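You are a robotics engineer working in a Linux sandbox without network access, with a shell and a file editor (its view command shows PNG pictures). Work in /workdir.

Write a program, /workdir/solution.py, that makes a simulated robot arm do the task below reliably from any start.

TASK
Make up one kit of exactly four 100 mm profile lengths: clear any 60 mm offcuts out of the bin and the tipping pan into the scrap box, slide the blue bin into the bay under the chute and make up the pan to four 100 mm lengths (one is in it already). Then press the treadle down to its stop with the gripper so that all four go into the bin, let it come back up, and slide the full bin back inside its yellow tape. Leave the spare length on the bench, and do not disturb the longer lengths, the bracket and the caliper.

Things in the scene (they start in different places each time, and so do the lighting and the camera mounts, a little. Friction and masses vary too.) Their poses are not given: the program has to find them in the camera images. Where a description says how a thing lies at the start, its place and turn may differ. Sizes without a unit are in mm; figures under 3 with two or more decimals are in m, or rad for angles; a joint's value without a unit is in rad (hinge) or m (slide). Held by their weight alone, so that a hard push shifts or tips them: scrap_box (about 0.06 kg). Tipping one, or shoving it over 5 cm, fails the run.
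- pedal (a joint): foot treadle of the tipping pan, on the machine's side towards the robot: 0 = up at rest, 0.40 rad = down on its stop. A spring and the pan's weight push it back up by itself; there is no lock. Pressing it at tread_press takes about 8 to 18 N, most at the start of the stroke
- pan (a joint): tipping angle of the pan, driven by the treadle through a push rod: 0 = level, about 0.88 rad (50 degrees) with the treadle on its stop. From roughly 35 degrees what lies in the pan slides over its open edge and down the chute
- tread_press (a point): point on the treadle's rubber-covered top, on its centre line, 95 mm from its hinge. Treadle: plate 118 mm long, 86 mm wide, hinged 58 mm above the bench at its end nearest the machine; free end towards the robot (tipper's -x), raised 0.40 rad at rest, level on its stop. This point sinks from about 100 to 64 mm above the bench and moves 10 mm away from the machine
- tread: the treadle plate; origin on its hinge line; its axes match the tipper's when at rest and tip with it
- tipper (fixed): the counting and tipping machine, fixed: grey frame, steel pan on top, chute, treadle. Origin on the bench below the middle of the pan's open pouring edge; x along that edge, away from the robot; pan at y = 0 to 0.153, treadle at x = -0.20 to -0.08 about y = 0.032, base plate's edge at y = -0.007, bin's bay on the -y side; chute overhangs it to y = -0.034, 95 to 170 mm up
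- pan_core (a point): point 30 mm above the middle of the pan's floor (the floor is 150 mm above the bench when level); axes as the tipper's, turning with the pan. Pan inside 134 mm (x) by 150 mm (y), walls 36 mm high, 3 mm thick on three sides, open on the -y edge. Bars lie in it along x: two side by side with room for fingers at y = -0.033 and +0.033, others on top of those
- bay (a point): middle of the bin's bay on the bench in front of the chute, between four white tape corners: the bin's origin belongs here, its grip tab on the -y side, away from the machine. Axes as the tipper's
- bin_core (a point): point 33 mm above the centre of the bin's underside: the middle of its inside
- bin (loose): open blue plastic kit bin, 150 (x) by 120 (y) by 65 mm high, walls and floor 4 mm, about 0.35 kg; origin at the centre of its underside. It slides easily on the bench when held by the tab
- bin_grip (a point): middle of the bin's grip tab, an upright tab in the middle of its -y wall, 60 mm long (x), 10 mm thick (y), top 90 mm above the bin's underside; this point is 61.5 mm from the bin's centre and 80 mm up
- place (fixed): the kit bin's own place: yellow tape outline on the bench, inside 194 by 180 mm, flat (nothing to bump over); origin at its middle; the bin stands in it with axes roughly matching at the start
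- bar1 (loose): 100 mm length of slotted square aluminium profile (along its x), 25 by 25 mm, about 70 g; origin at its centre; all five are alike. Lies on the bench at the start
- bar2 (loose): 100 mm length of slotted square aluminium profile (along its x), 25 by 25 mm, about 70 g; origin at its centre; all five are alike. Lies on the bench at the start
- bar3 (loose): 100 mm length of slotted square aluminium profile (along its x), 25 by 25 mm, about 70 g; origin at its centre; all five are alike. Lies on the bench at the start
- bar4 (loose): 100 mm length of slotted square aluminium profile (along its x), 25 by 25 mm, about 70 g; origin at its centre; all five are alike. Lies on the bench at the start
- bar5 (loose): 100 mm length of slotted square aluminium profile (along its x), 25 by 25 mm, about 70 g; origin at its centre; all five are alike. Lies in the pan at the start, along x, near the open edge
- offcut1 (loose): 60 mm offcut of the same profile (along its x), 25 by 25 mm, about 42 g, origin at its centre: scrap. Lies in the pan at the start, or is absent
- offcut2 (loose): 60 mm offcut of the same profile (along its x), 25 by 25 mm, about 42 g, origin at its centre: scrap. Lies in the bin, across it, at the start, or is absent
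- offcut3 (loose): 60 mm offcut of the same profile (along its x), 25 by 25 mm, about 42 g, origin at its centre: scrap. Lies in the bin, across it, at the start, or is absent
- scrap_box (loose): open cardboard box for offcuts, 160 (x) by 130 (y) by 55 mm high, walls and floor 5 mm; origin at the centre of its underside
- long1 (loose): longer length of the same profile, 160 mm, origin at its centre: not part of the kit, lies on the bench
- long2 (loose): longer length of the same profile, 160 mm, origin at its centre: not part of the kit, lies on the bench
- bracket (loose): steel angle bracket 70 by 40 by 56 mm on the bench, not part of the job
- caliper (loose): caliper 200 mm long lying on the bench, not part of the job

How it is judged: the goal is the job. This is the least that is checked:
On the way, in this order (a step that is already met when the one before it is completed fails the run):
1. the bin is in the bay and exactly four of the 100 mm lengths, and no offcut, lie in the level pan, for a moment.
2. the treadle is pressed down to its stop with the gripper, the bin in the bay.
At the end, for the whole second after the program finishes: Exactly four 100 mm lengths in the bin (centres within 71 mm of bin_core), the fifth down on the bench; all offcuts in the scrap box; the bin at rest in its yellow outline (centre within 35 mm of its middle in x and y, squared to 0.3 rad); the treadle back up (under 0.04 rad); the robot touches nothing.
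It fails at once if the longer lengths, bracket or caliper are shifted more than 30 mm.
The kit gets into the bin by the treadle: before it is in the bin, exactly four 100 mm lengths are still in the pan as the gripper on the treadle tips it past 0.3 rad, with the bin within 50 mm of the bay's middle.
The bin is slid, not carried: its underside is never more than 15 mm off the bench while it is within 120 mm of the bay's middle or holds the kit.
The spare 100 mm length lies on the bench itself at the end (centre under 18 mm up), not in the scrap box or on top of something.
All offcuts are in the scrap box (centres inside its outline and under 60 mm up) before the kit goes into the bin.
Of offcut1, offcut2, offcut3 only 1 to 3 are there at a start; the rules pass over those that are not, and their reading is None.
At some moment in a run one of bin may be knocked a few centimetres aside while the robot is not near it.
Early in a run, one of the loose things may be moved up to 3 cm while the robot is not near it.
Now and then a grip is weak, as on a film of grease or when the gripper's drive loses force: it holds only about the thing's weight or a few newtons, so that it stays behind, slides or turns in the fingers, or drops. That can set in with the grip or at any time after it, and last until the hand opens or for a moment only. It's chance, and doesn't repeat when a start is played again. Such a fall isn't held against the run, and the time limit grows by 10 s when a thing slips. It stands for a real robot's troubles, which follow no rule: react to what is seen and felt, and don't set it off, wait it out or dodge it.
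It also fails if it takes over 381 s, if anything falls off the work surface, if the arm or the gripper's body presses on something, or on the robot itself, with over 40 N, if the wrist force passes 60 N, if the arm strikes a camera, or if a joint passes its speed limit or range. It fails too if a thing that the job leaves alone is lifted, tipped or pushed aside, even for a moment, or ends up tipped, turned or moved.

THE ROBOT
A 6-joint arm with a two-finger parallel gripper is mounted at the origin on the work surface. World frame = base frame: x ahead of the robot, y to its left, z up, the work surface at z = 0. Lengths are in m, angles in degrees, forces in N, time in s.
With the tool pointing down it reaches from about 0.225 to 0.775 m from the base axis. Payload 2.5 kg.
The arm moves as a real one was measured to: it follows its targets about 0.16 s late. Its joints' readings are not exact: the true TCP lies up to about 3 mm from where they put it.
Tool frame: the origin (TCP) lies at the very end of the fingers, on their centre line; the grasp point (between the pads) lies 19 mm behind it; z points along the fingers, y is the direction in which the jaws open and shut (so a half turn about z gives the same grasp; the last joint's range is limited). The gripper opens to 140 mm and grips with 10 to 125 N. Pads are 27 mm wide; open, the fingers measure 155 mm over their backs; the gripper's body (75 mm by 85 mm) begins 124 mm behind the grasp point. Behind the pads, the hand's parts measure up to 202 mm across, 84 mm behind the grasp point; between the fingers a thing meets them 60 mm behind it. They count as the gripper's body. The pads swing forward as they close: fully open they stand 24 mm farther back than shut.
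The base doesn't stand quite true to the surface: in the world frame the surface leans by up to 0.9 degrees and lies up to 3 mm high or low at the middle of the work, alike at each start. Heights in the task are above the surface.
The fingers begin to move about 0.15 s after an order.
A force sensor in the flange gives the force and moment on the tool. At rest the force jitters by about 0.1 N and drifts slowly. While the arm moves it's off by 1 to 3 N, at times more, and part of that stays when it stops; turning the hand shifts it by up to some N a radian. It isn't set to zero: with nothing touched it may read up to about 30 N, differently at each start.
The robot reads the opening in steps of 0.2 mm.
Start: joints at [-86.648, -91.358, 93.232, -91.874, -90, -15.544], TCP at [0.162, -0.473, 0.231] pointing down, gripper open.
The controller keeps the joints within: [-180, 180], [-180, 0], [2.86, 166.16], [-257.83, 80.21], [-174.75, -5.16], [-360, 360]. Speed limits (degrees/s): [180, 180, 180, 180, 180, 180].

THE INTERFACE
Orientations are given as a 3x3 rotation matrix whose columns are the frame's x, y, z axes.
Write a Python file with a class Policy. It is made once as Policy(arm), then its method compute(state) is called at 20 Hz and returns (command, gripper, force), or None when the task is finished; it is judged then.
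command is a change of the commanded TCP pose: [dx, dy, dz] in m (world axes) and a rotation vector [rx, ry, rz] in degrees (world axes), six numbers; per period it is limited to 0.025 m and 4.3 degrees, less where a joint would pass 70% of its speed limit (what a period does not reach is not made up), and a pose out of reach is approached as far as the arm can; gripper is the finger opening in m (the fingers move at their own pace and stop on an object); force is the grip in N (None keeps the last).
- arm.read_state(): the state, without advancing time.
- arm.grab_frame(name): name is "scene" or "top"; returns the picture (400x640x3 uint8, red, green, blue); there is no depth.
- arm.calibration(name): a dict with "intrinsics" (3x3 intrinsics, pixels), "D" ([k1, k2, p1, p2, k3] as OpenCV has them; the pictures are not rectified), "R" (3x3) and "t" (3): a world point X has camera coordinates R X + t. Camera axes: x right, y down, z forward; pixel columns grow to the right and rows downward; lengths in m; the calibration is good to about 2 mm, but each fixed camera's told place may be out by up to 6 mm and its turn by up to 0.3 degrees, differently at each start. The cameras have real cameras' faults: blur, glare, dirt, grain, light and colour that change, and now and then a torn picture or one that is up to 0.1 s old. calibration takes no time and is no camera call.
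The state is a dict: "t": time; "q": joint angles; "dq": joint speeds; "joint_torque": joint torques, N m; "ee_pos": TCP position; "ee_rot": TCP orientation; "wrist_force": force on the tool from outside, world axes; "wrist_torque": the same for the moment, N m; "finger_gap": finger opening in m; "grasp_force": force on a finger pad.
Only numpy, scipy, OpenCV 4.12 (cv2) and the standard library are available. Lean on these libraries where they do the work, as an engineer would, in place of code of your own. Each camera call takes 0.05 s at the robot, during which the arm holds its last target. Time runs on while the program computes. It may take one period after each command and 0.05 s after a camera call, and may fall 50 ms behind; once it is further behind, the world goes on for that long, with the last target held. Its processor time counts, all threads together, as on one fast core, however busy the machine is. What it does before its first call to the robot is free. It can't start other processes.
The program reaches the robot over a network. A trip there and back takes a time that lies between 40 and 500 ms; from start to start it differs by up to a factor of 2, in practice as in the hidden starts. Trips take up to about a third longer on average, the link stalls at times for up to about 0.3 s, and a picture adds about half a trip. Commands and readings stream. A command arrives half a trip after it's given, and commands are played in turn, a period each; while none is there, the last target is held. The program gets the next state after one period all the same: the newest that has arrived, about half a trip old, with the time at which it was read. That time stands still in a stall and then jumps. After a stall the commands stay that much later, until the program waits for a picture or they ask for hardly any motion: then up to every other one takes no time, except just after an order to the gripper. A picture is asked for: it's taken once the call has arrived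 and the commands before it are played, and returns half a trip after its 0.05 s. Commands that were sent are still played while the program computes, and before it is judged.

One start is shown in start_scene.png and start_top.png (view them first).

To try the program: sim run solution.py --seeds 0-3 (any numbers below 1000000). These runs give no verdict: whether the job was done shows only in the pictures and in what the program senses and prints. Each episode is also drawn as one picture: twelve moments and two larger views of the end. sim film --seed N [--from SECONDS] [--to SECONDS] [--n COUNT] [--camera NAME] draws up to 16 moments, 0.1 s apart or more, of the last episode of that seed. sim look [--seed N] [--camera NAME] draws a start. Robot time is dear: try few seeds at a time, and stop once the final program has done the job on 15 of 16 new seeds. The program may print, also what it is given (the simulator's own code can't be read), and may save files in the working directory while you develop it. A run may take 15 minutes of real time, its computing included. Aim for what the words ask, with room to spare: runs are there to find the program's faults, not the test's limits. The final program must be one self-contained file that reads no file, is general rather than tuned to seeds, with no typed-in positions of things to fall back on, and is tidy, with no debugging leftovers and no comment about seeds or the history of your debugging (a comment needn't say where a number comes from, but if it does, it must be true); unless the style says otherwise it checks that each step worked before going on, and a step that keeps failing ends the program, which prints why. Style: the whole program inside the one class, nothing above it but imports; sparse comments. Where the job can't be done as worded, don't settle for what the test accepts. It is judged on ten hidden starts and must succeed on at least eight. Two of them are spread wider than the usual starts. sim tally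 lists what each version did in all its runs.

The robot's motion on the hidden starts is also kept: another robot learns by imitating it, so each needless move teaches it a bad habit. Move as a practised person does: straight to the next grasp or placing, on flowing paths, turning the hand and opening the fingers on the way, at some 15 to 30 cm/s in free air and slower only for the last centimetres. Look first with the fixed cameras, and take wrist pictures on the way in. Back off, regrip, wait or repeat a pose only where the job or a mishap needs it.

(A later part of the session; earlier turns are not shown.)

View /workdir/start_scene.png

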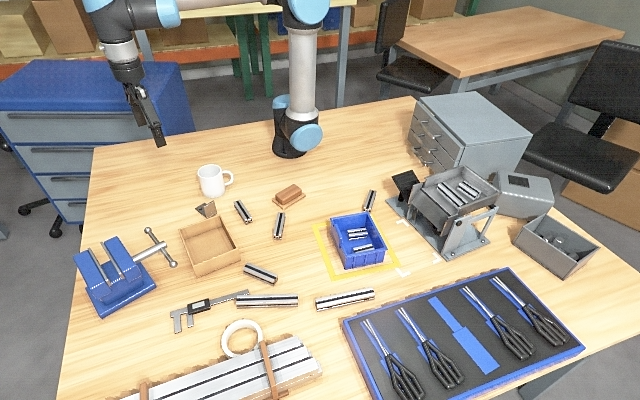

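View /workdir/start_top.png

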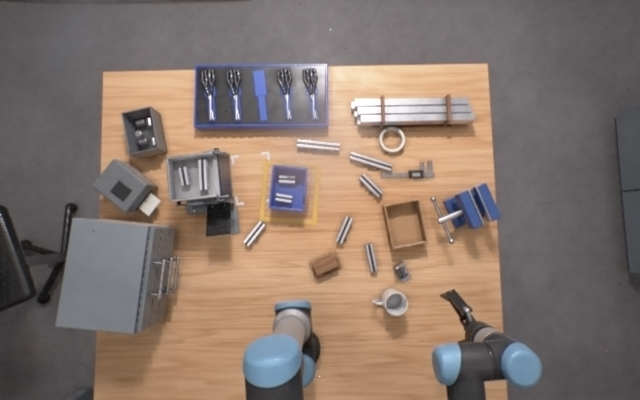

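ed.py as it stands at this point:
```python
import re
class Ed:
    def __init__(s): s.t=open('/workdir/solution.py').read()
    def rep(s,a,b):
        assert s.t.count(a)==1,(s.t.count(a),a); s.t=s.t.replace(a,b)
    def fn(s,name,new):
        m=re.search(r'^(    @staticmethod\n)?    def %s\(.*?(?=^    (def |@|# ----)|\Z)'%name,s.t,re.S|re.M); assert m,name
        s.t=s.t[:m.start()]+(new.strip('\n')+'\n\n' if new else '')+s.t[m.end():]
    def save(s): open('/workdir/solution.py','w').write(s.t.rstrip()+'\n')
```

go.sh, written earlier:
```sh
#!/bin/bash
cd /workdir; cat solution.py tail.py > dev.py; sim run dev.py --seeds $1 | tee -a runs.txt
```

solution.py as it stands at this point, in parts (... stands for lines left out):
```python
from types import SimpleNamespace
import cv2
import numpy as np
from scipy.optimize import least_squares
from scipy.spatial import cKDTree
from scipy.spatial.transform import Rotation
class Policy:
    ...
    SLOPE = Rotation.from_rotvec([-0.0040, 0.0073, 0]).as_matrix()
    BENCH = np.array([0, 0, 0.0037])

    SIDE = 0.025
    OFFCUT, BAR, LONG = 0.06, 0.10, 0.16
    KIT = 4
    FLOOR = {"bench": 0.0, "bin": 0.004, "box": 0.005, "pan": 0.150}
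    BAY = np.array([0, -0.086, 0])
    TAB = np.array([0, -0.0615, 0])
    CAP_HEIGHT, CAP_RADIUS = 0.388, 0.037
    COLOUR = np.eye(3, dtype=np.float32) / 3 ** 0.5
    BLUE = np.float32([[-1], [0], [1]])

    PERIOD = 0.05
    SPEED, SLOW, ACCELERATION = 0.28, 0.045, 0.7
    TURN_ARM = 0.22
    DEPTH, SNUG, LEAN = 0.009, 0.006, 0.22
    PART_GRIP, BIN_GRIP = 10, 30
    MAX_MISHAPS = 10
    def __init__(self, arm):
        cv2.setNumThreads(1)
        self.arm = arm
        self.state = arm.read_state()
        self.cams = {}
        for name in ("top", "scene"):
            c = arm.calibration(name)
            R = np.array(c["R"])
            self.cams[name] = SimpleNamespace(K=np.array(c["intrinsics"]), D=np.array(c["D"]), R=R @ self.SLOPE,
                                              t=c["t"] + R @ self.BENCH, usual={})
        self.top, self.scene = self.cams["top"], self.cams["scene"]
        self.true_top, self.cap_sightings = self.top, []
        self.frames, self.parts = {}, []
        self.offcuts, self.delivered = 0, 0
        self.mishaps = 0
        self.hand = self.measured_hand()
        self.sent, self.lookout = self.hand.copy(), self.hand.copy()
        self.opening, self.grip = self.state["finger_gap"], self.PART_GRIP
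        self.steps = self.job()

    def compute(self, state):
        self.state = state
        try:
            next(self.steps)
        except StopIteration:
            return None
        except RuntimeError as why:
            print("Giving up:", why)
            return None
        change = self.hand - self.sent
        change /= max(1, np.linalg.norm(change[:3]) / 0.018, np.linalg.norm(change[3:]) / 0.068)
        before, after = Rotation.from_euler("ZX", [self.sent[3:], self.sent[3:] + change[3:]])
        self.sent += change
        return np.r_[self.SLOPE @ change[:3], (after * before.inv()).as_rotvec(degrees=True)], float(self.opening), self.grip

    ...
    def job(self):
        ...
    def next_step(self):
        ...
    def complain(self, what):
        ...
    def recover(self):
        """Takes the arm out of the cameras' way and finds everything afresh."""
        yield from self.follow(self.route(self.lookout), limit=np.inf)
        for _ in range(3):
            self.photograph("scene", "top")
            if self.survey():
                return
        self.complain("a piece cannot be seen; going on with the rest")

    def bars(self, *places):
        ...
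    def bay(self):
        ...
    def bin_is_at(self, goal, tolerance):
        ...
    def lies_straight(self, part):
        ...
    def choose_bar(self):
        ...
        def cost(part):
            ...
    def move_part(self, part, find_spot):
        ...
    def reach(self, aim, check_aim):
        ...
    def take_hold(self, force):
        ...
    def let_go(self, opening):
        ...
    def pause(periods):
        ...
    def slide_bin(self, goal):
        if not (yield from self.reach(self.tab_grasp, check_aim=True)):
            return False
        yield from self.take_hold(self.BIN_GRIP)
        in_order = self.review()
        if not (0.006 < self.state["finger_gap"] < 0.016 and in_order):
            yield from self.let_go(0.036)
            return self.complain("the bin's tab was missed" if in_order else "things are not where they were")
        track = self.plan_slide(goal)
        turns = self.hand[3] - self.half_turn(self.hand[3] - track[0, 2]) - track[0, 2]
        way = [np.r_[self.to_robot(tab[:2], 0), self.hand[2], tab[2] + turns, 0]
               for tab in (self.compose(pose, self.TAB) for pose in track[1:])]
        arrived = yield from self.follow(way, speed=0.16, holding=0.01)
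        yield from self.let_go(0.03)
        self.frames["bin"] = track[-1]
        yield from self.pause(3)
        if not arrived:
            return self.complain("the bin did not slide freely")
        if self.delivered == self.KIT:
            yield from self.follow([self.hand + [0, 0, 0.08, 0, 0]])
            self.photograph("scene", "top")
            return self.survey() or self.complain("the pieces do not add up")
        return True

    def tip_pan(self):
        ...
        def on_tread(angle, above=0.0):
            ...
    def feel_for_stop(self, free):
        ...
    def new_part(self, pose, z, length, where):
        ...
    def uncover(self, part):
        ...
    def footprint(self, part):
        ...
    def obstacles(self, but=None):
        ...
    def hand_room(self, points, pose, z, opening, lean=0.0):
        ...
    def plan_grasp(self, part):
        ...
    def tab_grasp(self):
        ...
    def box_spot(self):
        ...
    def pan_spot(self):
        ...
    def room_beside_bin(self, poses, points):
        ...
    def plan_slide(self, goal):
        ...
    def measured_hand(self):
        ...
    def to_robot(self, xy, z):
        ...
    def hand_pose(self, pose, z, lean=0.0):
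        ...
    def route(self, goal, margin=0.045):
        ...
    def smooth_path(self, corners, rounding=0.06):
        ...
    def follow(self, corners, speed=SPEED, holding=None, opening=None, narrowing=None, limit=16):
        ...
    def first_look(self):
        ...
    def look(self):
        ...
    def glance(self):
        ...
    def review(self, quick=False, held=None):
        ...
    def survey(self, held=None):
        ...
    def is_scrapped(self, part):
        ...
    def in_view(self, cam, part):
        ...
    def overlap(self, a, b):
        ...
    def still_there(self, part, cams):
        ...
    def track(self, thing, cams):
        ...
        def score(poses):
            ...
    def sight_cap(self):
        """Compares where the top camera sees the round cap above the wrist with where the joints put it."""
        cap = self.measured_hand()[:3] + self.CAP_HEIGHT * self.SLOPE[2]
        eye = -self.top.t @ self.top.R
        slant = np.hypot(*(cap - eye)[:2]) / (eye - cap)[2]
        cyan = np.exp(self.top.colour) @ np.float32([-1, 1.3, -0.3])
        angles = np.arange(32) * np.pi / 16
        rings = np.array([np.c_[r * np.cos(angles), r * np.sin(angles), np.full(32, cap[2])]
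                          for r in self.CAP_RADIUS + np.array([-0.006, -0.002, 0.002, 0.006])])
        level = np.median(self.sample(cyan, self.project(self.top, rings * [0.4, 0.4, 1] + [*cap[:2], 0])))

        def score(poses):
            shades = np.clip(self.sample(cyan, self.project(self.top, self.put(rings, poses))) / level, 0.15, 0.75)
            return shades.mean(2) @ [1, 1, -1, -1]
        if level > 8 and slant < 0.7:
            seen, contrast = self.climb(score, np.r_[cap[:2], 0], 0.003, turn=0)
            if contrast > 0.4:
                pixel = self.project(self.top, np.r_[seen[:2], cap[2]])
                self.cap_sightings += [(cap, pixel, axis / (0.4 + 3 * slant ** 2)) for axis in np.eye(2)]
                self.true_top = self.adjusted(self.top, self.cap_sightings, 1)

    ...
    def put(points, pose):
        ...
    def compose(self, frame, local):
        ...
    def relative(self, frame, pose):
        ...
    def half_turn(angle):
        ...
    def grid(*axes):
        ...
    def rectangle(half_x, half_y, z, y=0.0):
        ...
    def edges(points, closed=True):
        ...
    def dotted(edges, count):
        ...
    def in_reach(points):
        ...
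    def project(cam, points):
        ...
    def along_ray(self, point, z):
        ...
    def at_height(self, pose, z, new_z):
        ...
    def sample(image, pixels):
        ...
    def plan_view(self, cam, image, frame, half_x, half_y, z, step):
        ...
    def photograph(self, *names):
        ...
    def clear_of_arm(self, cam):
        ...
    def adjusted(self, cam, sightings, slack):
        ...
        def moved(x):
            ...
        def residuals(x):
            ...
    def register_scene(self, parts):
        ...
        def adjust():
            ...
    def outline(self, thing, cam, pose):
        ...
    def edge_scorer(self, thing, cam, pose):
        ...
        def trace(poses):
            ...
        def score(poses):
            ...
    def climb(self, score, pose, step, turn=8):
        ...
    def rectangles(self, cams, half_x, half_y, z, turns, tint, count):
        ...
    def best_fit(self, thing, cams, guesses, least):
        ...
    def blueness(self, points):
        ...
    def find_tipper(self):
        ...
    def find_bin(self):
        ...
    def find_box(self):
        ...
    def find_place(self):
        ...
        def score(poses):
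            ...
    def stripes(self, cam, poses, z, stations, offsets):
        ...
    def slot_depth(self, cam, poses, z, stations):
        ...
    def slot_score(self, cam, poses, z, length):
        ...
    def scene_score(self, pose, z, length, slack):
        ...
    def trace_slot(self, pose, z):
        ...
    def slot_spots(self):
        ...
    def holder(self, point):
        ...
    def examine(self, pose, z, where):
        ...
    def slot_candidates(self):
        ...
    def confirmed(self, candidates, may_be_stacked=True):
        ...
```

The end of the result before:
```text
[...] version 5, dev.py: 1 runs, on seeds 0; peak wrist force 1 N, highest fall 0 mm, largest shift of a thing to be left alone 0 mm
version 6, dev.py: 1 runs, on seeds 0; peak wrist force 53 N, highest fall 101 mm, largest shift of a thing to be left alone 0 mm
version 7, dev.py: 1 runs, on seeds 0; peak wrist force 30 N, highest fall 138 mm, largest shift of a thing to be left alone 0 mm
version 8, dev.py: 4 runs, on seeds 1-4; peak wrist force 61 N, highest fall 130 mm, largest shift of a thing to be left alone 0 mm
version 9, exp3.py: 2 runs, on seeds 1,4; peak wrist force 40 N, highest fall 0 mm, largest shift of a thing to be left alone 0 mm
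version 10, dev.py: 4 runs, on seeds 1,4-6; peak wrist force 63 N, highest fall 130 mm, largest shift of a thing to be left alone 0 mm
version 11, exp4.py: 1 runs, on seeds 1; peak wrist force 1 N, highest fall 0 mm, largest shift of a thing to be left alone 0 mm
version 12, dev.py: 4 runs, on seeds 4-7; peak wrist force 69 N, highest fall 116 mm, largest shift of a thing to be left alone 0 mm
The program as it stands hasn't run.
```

```bash
cd /workdir && cat > e20.py <<'EOF'
from ed import Ed
e=Ed()
e.rep('''    CAP_HEIGHT, CAP_RADIUS = 0.388, 0.037
''','''    CAP, CAP_RADIUS = np.array([-0.0035, -0.0005, 0.388]), 0.037
''')
e.rep('''cap = self.measured_hand()[:3] + self.CAP_HEIGHT * self.SLOPE[2]''','''cap = self.measured_hand()[:3] + self.CAP @ self.SLOPE''')
e.rep('''        self.sent, self.lookout = self.hand.copy(), self.hand.copy()
''','''        self.lookout = self.hand.copy()
        self.take_bearings()
''')
e.rep('''        change = self.hand - self.sent
        change /= max(1, np.linalg.norm(change[:3]) / 0.018, np.linalg.norm(change[3:]) / 0.068)
        before, after = Rotation.from_euler("ZX", [self.sent[3:], self.sent[3:] + change[3:]])
        self.sent += change
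        return np.r_[self.SLOPE @ change[:3], (after * before.inv()).as_rotvec(degrees=True)], float(self.opening), self.grip
''','''        move = self.SLOPE @ self.hand[:3] + self.BENCH - self.sent_position
        turn = (Rotation.from_euler("ZX", self.hand[3:] + [0, np.pi]) * self.sent_rotation.inv()).as_rotvec()
        share = 1 / max(1, np.linalg.norm(move) / 0.018, np.linalg.norm(turn / [0.045, 0.045, 0.07]))
        self.sent_position = self.sent_position + share * move
        self.sent_rotation = Rotation.from_rotvec(share * turn) * self.sent_rotation
        return share * np.r_[move, np.degrees(turn)], float(self.opening), self.grip

    def take_bearings(self):
        """With the arm at rest, takes its pose as the one that the commands so far have added up to."""
        self.sent_position, self.sent_rotation = self.state["ee_pos"], Rotation.from_matrix(self.state["ee_rot"])
''')
e.rep('''            self.photograph("scene", "top")
            if self.survey():
                return
''','''            self.photograph("scene", "top")
            self.take_bearings()
            if self.survey():
                return
''')
e.save()
EOF
python3 e20.py; export OPENBLAS_NUM_THREADS=1; ./go.sh 5-8
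```

```text
seed 5: ran (86.44 s, 4.7 s of it while the program computed)
  peaks (forces smoothed over 0.04 s; joint_speed as a share of its limit): {'wrist_N': 22.01, 'joint_speed': 0.38}
  printed:
    log /workdir/log/run_19341_5274.pkl
    0.8 move_part ('bin', 0.06, [0.625, 0.007, 1.414]) cal [0. 0.]
    11.8 move_part ('bin', 0.06, [0.554, 0.024, 1.487]) cal [-0.3 -3.4]
    21.7 move_part ('bench', 0.1, [0.432, 0.025, 2.965]) cal [-0.4 -3.7]
      26.0 survey False box60 box60 ben100 ben100 ben100 pan100 pan100^ ben160 ben160
      26.0 bin moved [ 63. -17.  62.]
      26.0 bench 0.16 [ 0.757 -0.036  1.577] lost
    26.4 s: things are not where they were
      30.1 survey True box60 box60 ben100 ben100 ben100 ben100 pan100 ben160 ben160
    30.1 move_part ('bench', 0.1, [0.433, 0.023, 2.945]) cal [-0.2 -4. ]
      34.4 survey False box60 box60 ben100 ben100 ben100 pan100 pan100^ ben160 ben160
      34.4 bench 0.16 [ 0.756 -0.038  1.59 ] lost
    34.9 s: things are not where they were
      38.7 survey False box60 box60 ben100 ben100 ben100 ben100 pan100 pan100^ ben160 ben160
      39.6 survey True box60 box60 ben100 ben100 ben100 ben100 pan100 ben160 ben160
    39.6 move_part ('bench', 0.1, [0.432, 0.02, 2.93]) cal [-0.1 -4.2]
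      43.9 survey False box60 box60 ben100 ben100 ben100 pan100 pan100^ ben160 ben160
      43.9 bench 0.16 [ 0.756 -0.038  1.59 ] lost
    44.3 s: things are not where they were
      48.0 survey False box60 box60 ben100 ben100 ben100 ben100 pan100 pan100^ ben160 ben160
      49.0 survey False box60 box60 ben100 ben100 ben100 ben100 pan100 pan100^ ben160 ben160
      50.0 survey True box60 box60 ben100 ben100 ben100 ben100 pan100 ben160 ben160
    50.0 move_part ('bench', 0.1, [0.431, 0.018, 2.91]) cal [-0.1 -4.3]
      54.4 survey True box60 box60 ben100 ben100 ben100 pan100 ben160 ben160
      54.4 bench 0.16 [ 0.756 -0.038  1.59 ] lost
    58.5 move_part ('bench', 0.1, [0.419, -0.088, 1.789]) cal [ 0.1 -4.4]
      62.7 survey False box60 box60 pan60 pan60^ ben100 ben100 pan100 ben160 ben160
        placed err [1.  0.4]
      62.7 bench 0.16 [ 0.757 -0.037  1.592] lost
        placed err [-2.  -3.5]
      62.7 pan 0.1 [ 0.544  0.366 -0.055] [ -2.  -3. -20.]
    63.2 s: things are not where they were
      66.4 survey False box60 box60 pan60 pan60^ ben100 ben100 ben100 pan100 ben160 ben160
      67.4 survey False box60 box60 pan60 pan60^ ben100 ben100 ben100 pan100 ben160 ben160
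      68.3 survey False box60 box60 pan60 pan60^ ben100 ben100 ben100 pan100 ben160 ben160
    68.3 s: a piece cannot be seen; going on with the rest
    68.3 move_part ('pan', 0.06, [0.558, 0.361, -0.019]) cal [ 0.1 -4.5]
      79.5 survey True box60 box60 box60^ ben100 ben100 ben100 pan100 pan100^ ben160 ben160
      79.5 bench 0.16 [ 0.757 -0.037  1.592] lost
      79.5 pan 0.06 [0.478 0.296 1.521] lost
    79.5 move_part ('pan', 0.1, [0.48, 0.333, 1.47]) cal [ 0.1 -4.7]
      84.6 survey True box60 box60 box60^ ben100 ben100 ben100 pan100 ben160 ben160
      84.6 bench 0.16 [ 0.756 -0.038  1.59 ] lost
    84.9 s: the grasp missed
    Giving up: steps keep failing
seed 6: ran (81.38 s, 1.22 s of it while the program computed)
  peaks (forces smoothed over 0.04 s; joint_speed as a share of its limit): {'wrist_N': 40.36, 'joint_speed': 0.38}
  printed:
    log /workdir/log/run_19341_8757.pkl
    0.6 move_part ('bin', 0.06, [0.539, -0.004, 1.747]) cal [0. 0.]
      11.1 survey True bin60 box60 pan60 ben100 ben100 ben100 ben100 pan100 ben160 ben160
      11.1 bin moved [-1. 34. 36.]
      11.1 bin 0.06 [ 0.471 -0.017  1.744] lost
    11.1 move_part ('bin', 0.06, [0.471, 0.01, 1.769]) cal [ 4.  -0.4]
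        placed err [ 0.  -0.2]
        placed err [0. 0.]
    21.0 move_part ('pan', 0.06, [0.542, 0.355, -0.001]) cal [ 3.6 -0.5]
    31.5 move_part ('bench', 0.1, [0.477, 0.131, 2.321]) cal [ 3.3 -0.8]
    39.5 move_part ('bench', 0.1, [0.6, -0.143, 2.898]) cal [ 3.3 -0.9]
        placed err [-1.   1.8]
    47.9 move_part ('bench', 0.1, [0.417, -0.179, 1.596]) cal [ 3.5 -1.3]
        placed err [-3.   1.5]
    57.3 slide_bin  cal [ 3.3 -1.7]
        placed err [5. 1.]
      61.6 pan 0.1 [0.534 0.298 0.061] [ 5.  1. 10.]
    63.2 tip_pan  cal [ 3.5 -1.8]
        stop True 0.0604 2.5 16.6
    72.1 slide_bin  cal [ 3.5 -1.9]
      79.7 survey True box60 box60 box60^ ben100 ben160 ben160
    Done: the kit is in the bin and the bin is in its place.
seed 7: ran (83.24 s, 1.4 s of it while the program computed)
  peaks (forces smoothed over 0.04 s; joint_speed as a share of its limit): {'wrist_N': 26.0, 'joint_speed': 0.34}
  printed:
    log /workdir/log/run_19341_4140.pkl
    0.8 move_part ('bin', 0.06, [0.643, -0.147, 1.673]) cal [-0.  0.]
    11.9 move_part ('bin', 0.06, [0.572, -0.162, 1.67]) cal [-3.2 -1.7]
      20.8 survey True box60 box60 pan60 ben100 ben100 ben100 ben100 pan100 ben160 ben160
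      20.8 bin moved [-55.  15. -30.]
      20.8 bench 0.1 [ 0.481 -0.073  0.927] lost
    20.8 move_part ('pan', 0.06, [0.632, 0.292, 2.777]) cal [-3.8 -1.9]
        placed err [0. 0.]
    31.4 move_part ('bench', 0.1, [0.476, -0.069, 0.875]) cal [-4.1 -2. ]
    39.4 move_part ('bench', 0.1, [0.458, 0.081, 0.467]) cal [-3.2 -1.4]
        placed err [ 2.  -0.4]
    47.1 move_part ('bench', 0.1, [0.406, -0.247, 0.603]) cal [-3.  -1.2]
        placed err [ 2.  -0.4]
    56.6 slide_bin  cal [-3.2 -1.4]
        placed err [ 4. -1.]
      61.6 pan 0.1 [ 0.619  0.23  -0.137] [ 4. -2.  0.]
    63.8 tip_pan  cal [-3.2 -1.5]
        stop True 0.0606 2.7 16.3
    73.0 slide_bin  cal [-3.1 -1.3]
      81.5 survey True box60 box60 box60^ ben100 ben160 ben160
    Done: the kit is in the bin and the bin is in its place.
seed 8: stopped at 71.83 s: the force at the wrist passed 60 N (71.83 s, 1.49 s of it while the program computed)
  peaks (forces smoothed over 0.04 s; joint_speed as a share of its limit): {'wrist_N': 60.9, 'joint_speed': 0.38}
  printed:
    log /workdir/log/run_19341_6226.pkl
    0.7 move_part ('bin', 0.06, [0.596, -0.054, 1.587]) cal [-0. -0.]
    11.3 move_part ('bin', 0.06, [0.524, -0.037, 1.682]) cal [3.3 5.3]
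    20.2 move_part ('pan', 0.1, [0.656, 0.251, 1.339]) cal [2.7 5.6]
      28.4 bin moved [21. 36. 12.]
    28.4 move_part ('bench', 0.1, [0.464, 0.062, 0.583]) cal [2.4 5.5]
        placed err [1.  1.8]
    35.8 move_part ('bench', 0.1, [0.41, -0.1, 1.439]) cal [2.4 5.7]
        placed err [-2.   2.4]
    44.4 move_part ('bench', 0.1, [0.537, -0.217, 0.83]) cal [2.2 5.4]
        placed err [0. 2.]
    49.6 s: the piece slipped out of the fingers
      53.0 survey False box60 box60 ben100 ben100 pan100 pan100 ben160 ben160
      54.1 survey False box60 box60 ben100 ben100 pan100 pan100 ben160 ben160
      55.1 survey False box60 box60 ben100 ben100 pan100 pan100 ben160 ben160
    55.1 s: a piece cannot be seen; going on with the rest
    55.1 move_part ('bench', 0.1, [0.537, -0.218, 0.825]) cal [2.1 5.3]
        placed err [ 0. -0.]
        placed err [1. 0.]
    63.4 move_part ('bench', 0.1, [0.425, -0.233, 1.885]) cal [2.1 5.2]
        placed err [1.  2.4]
seed 5 drawn, picture: /workdir/pics/film_39_5.png
seed 6 drawn, picture: /workdir/pics/film_39_6.png
seed 7 drawn, picture: /workdir/pics/film_39_7.png
seed 8 drawn, picture: /workdir/pics/film_39_8.png
4 run
```

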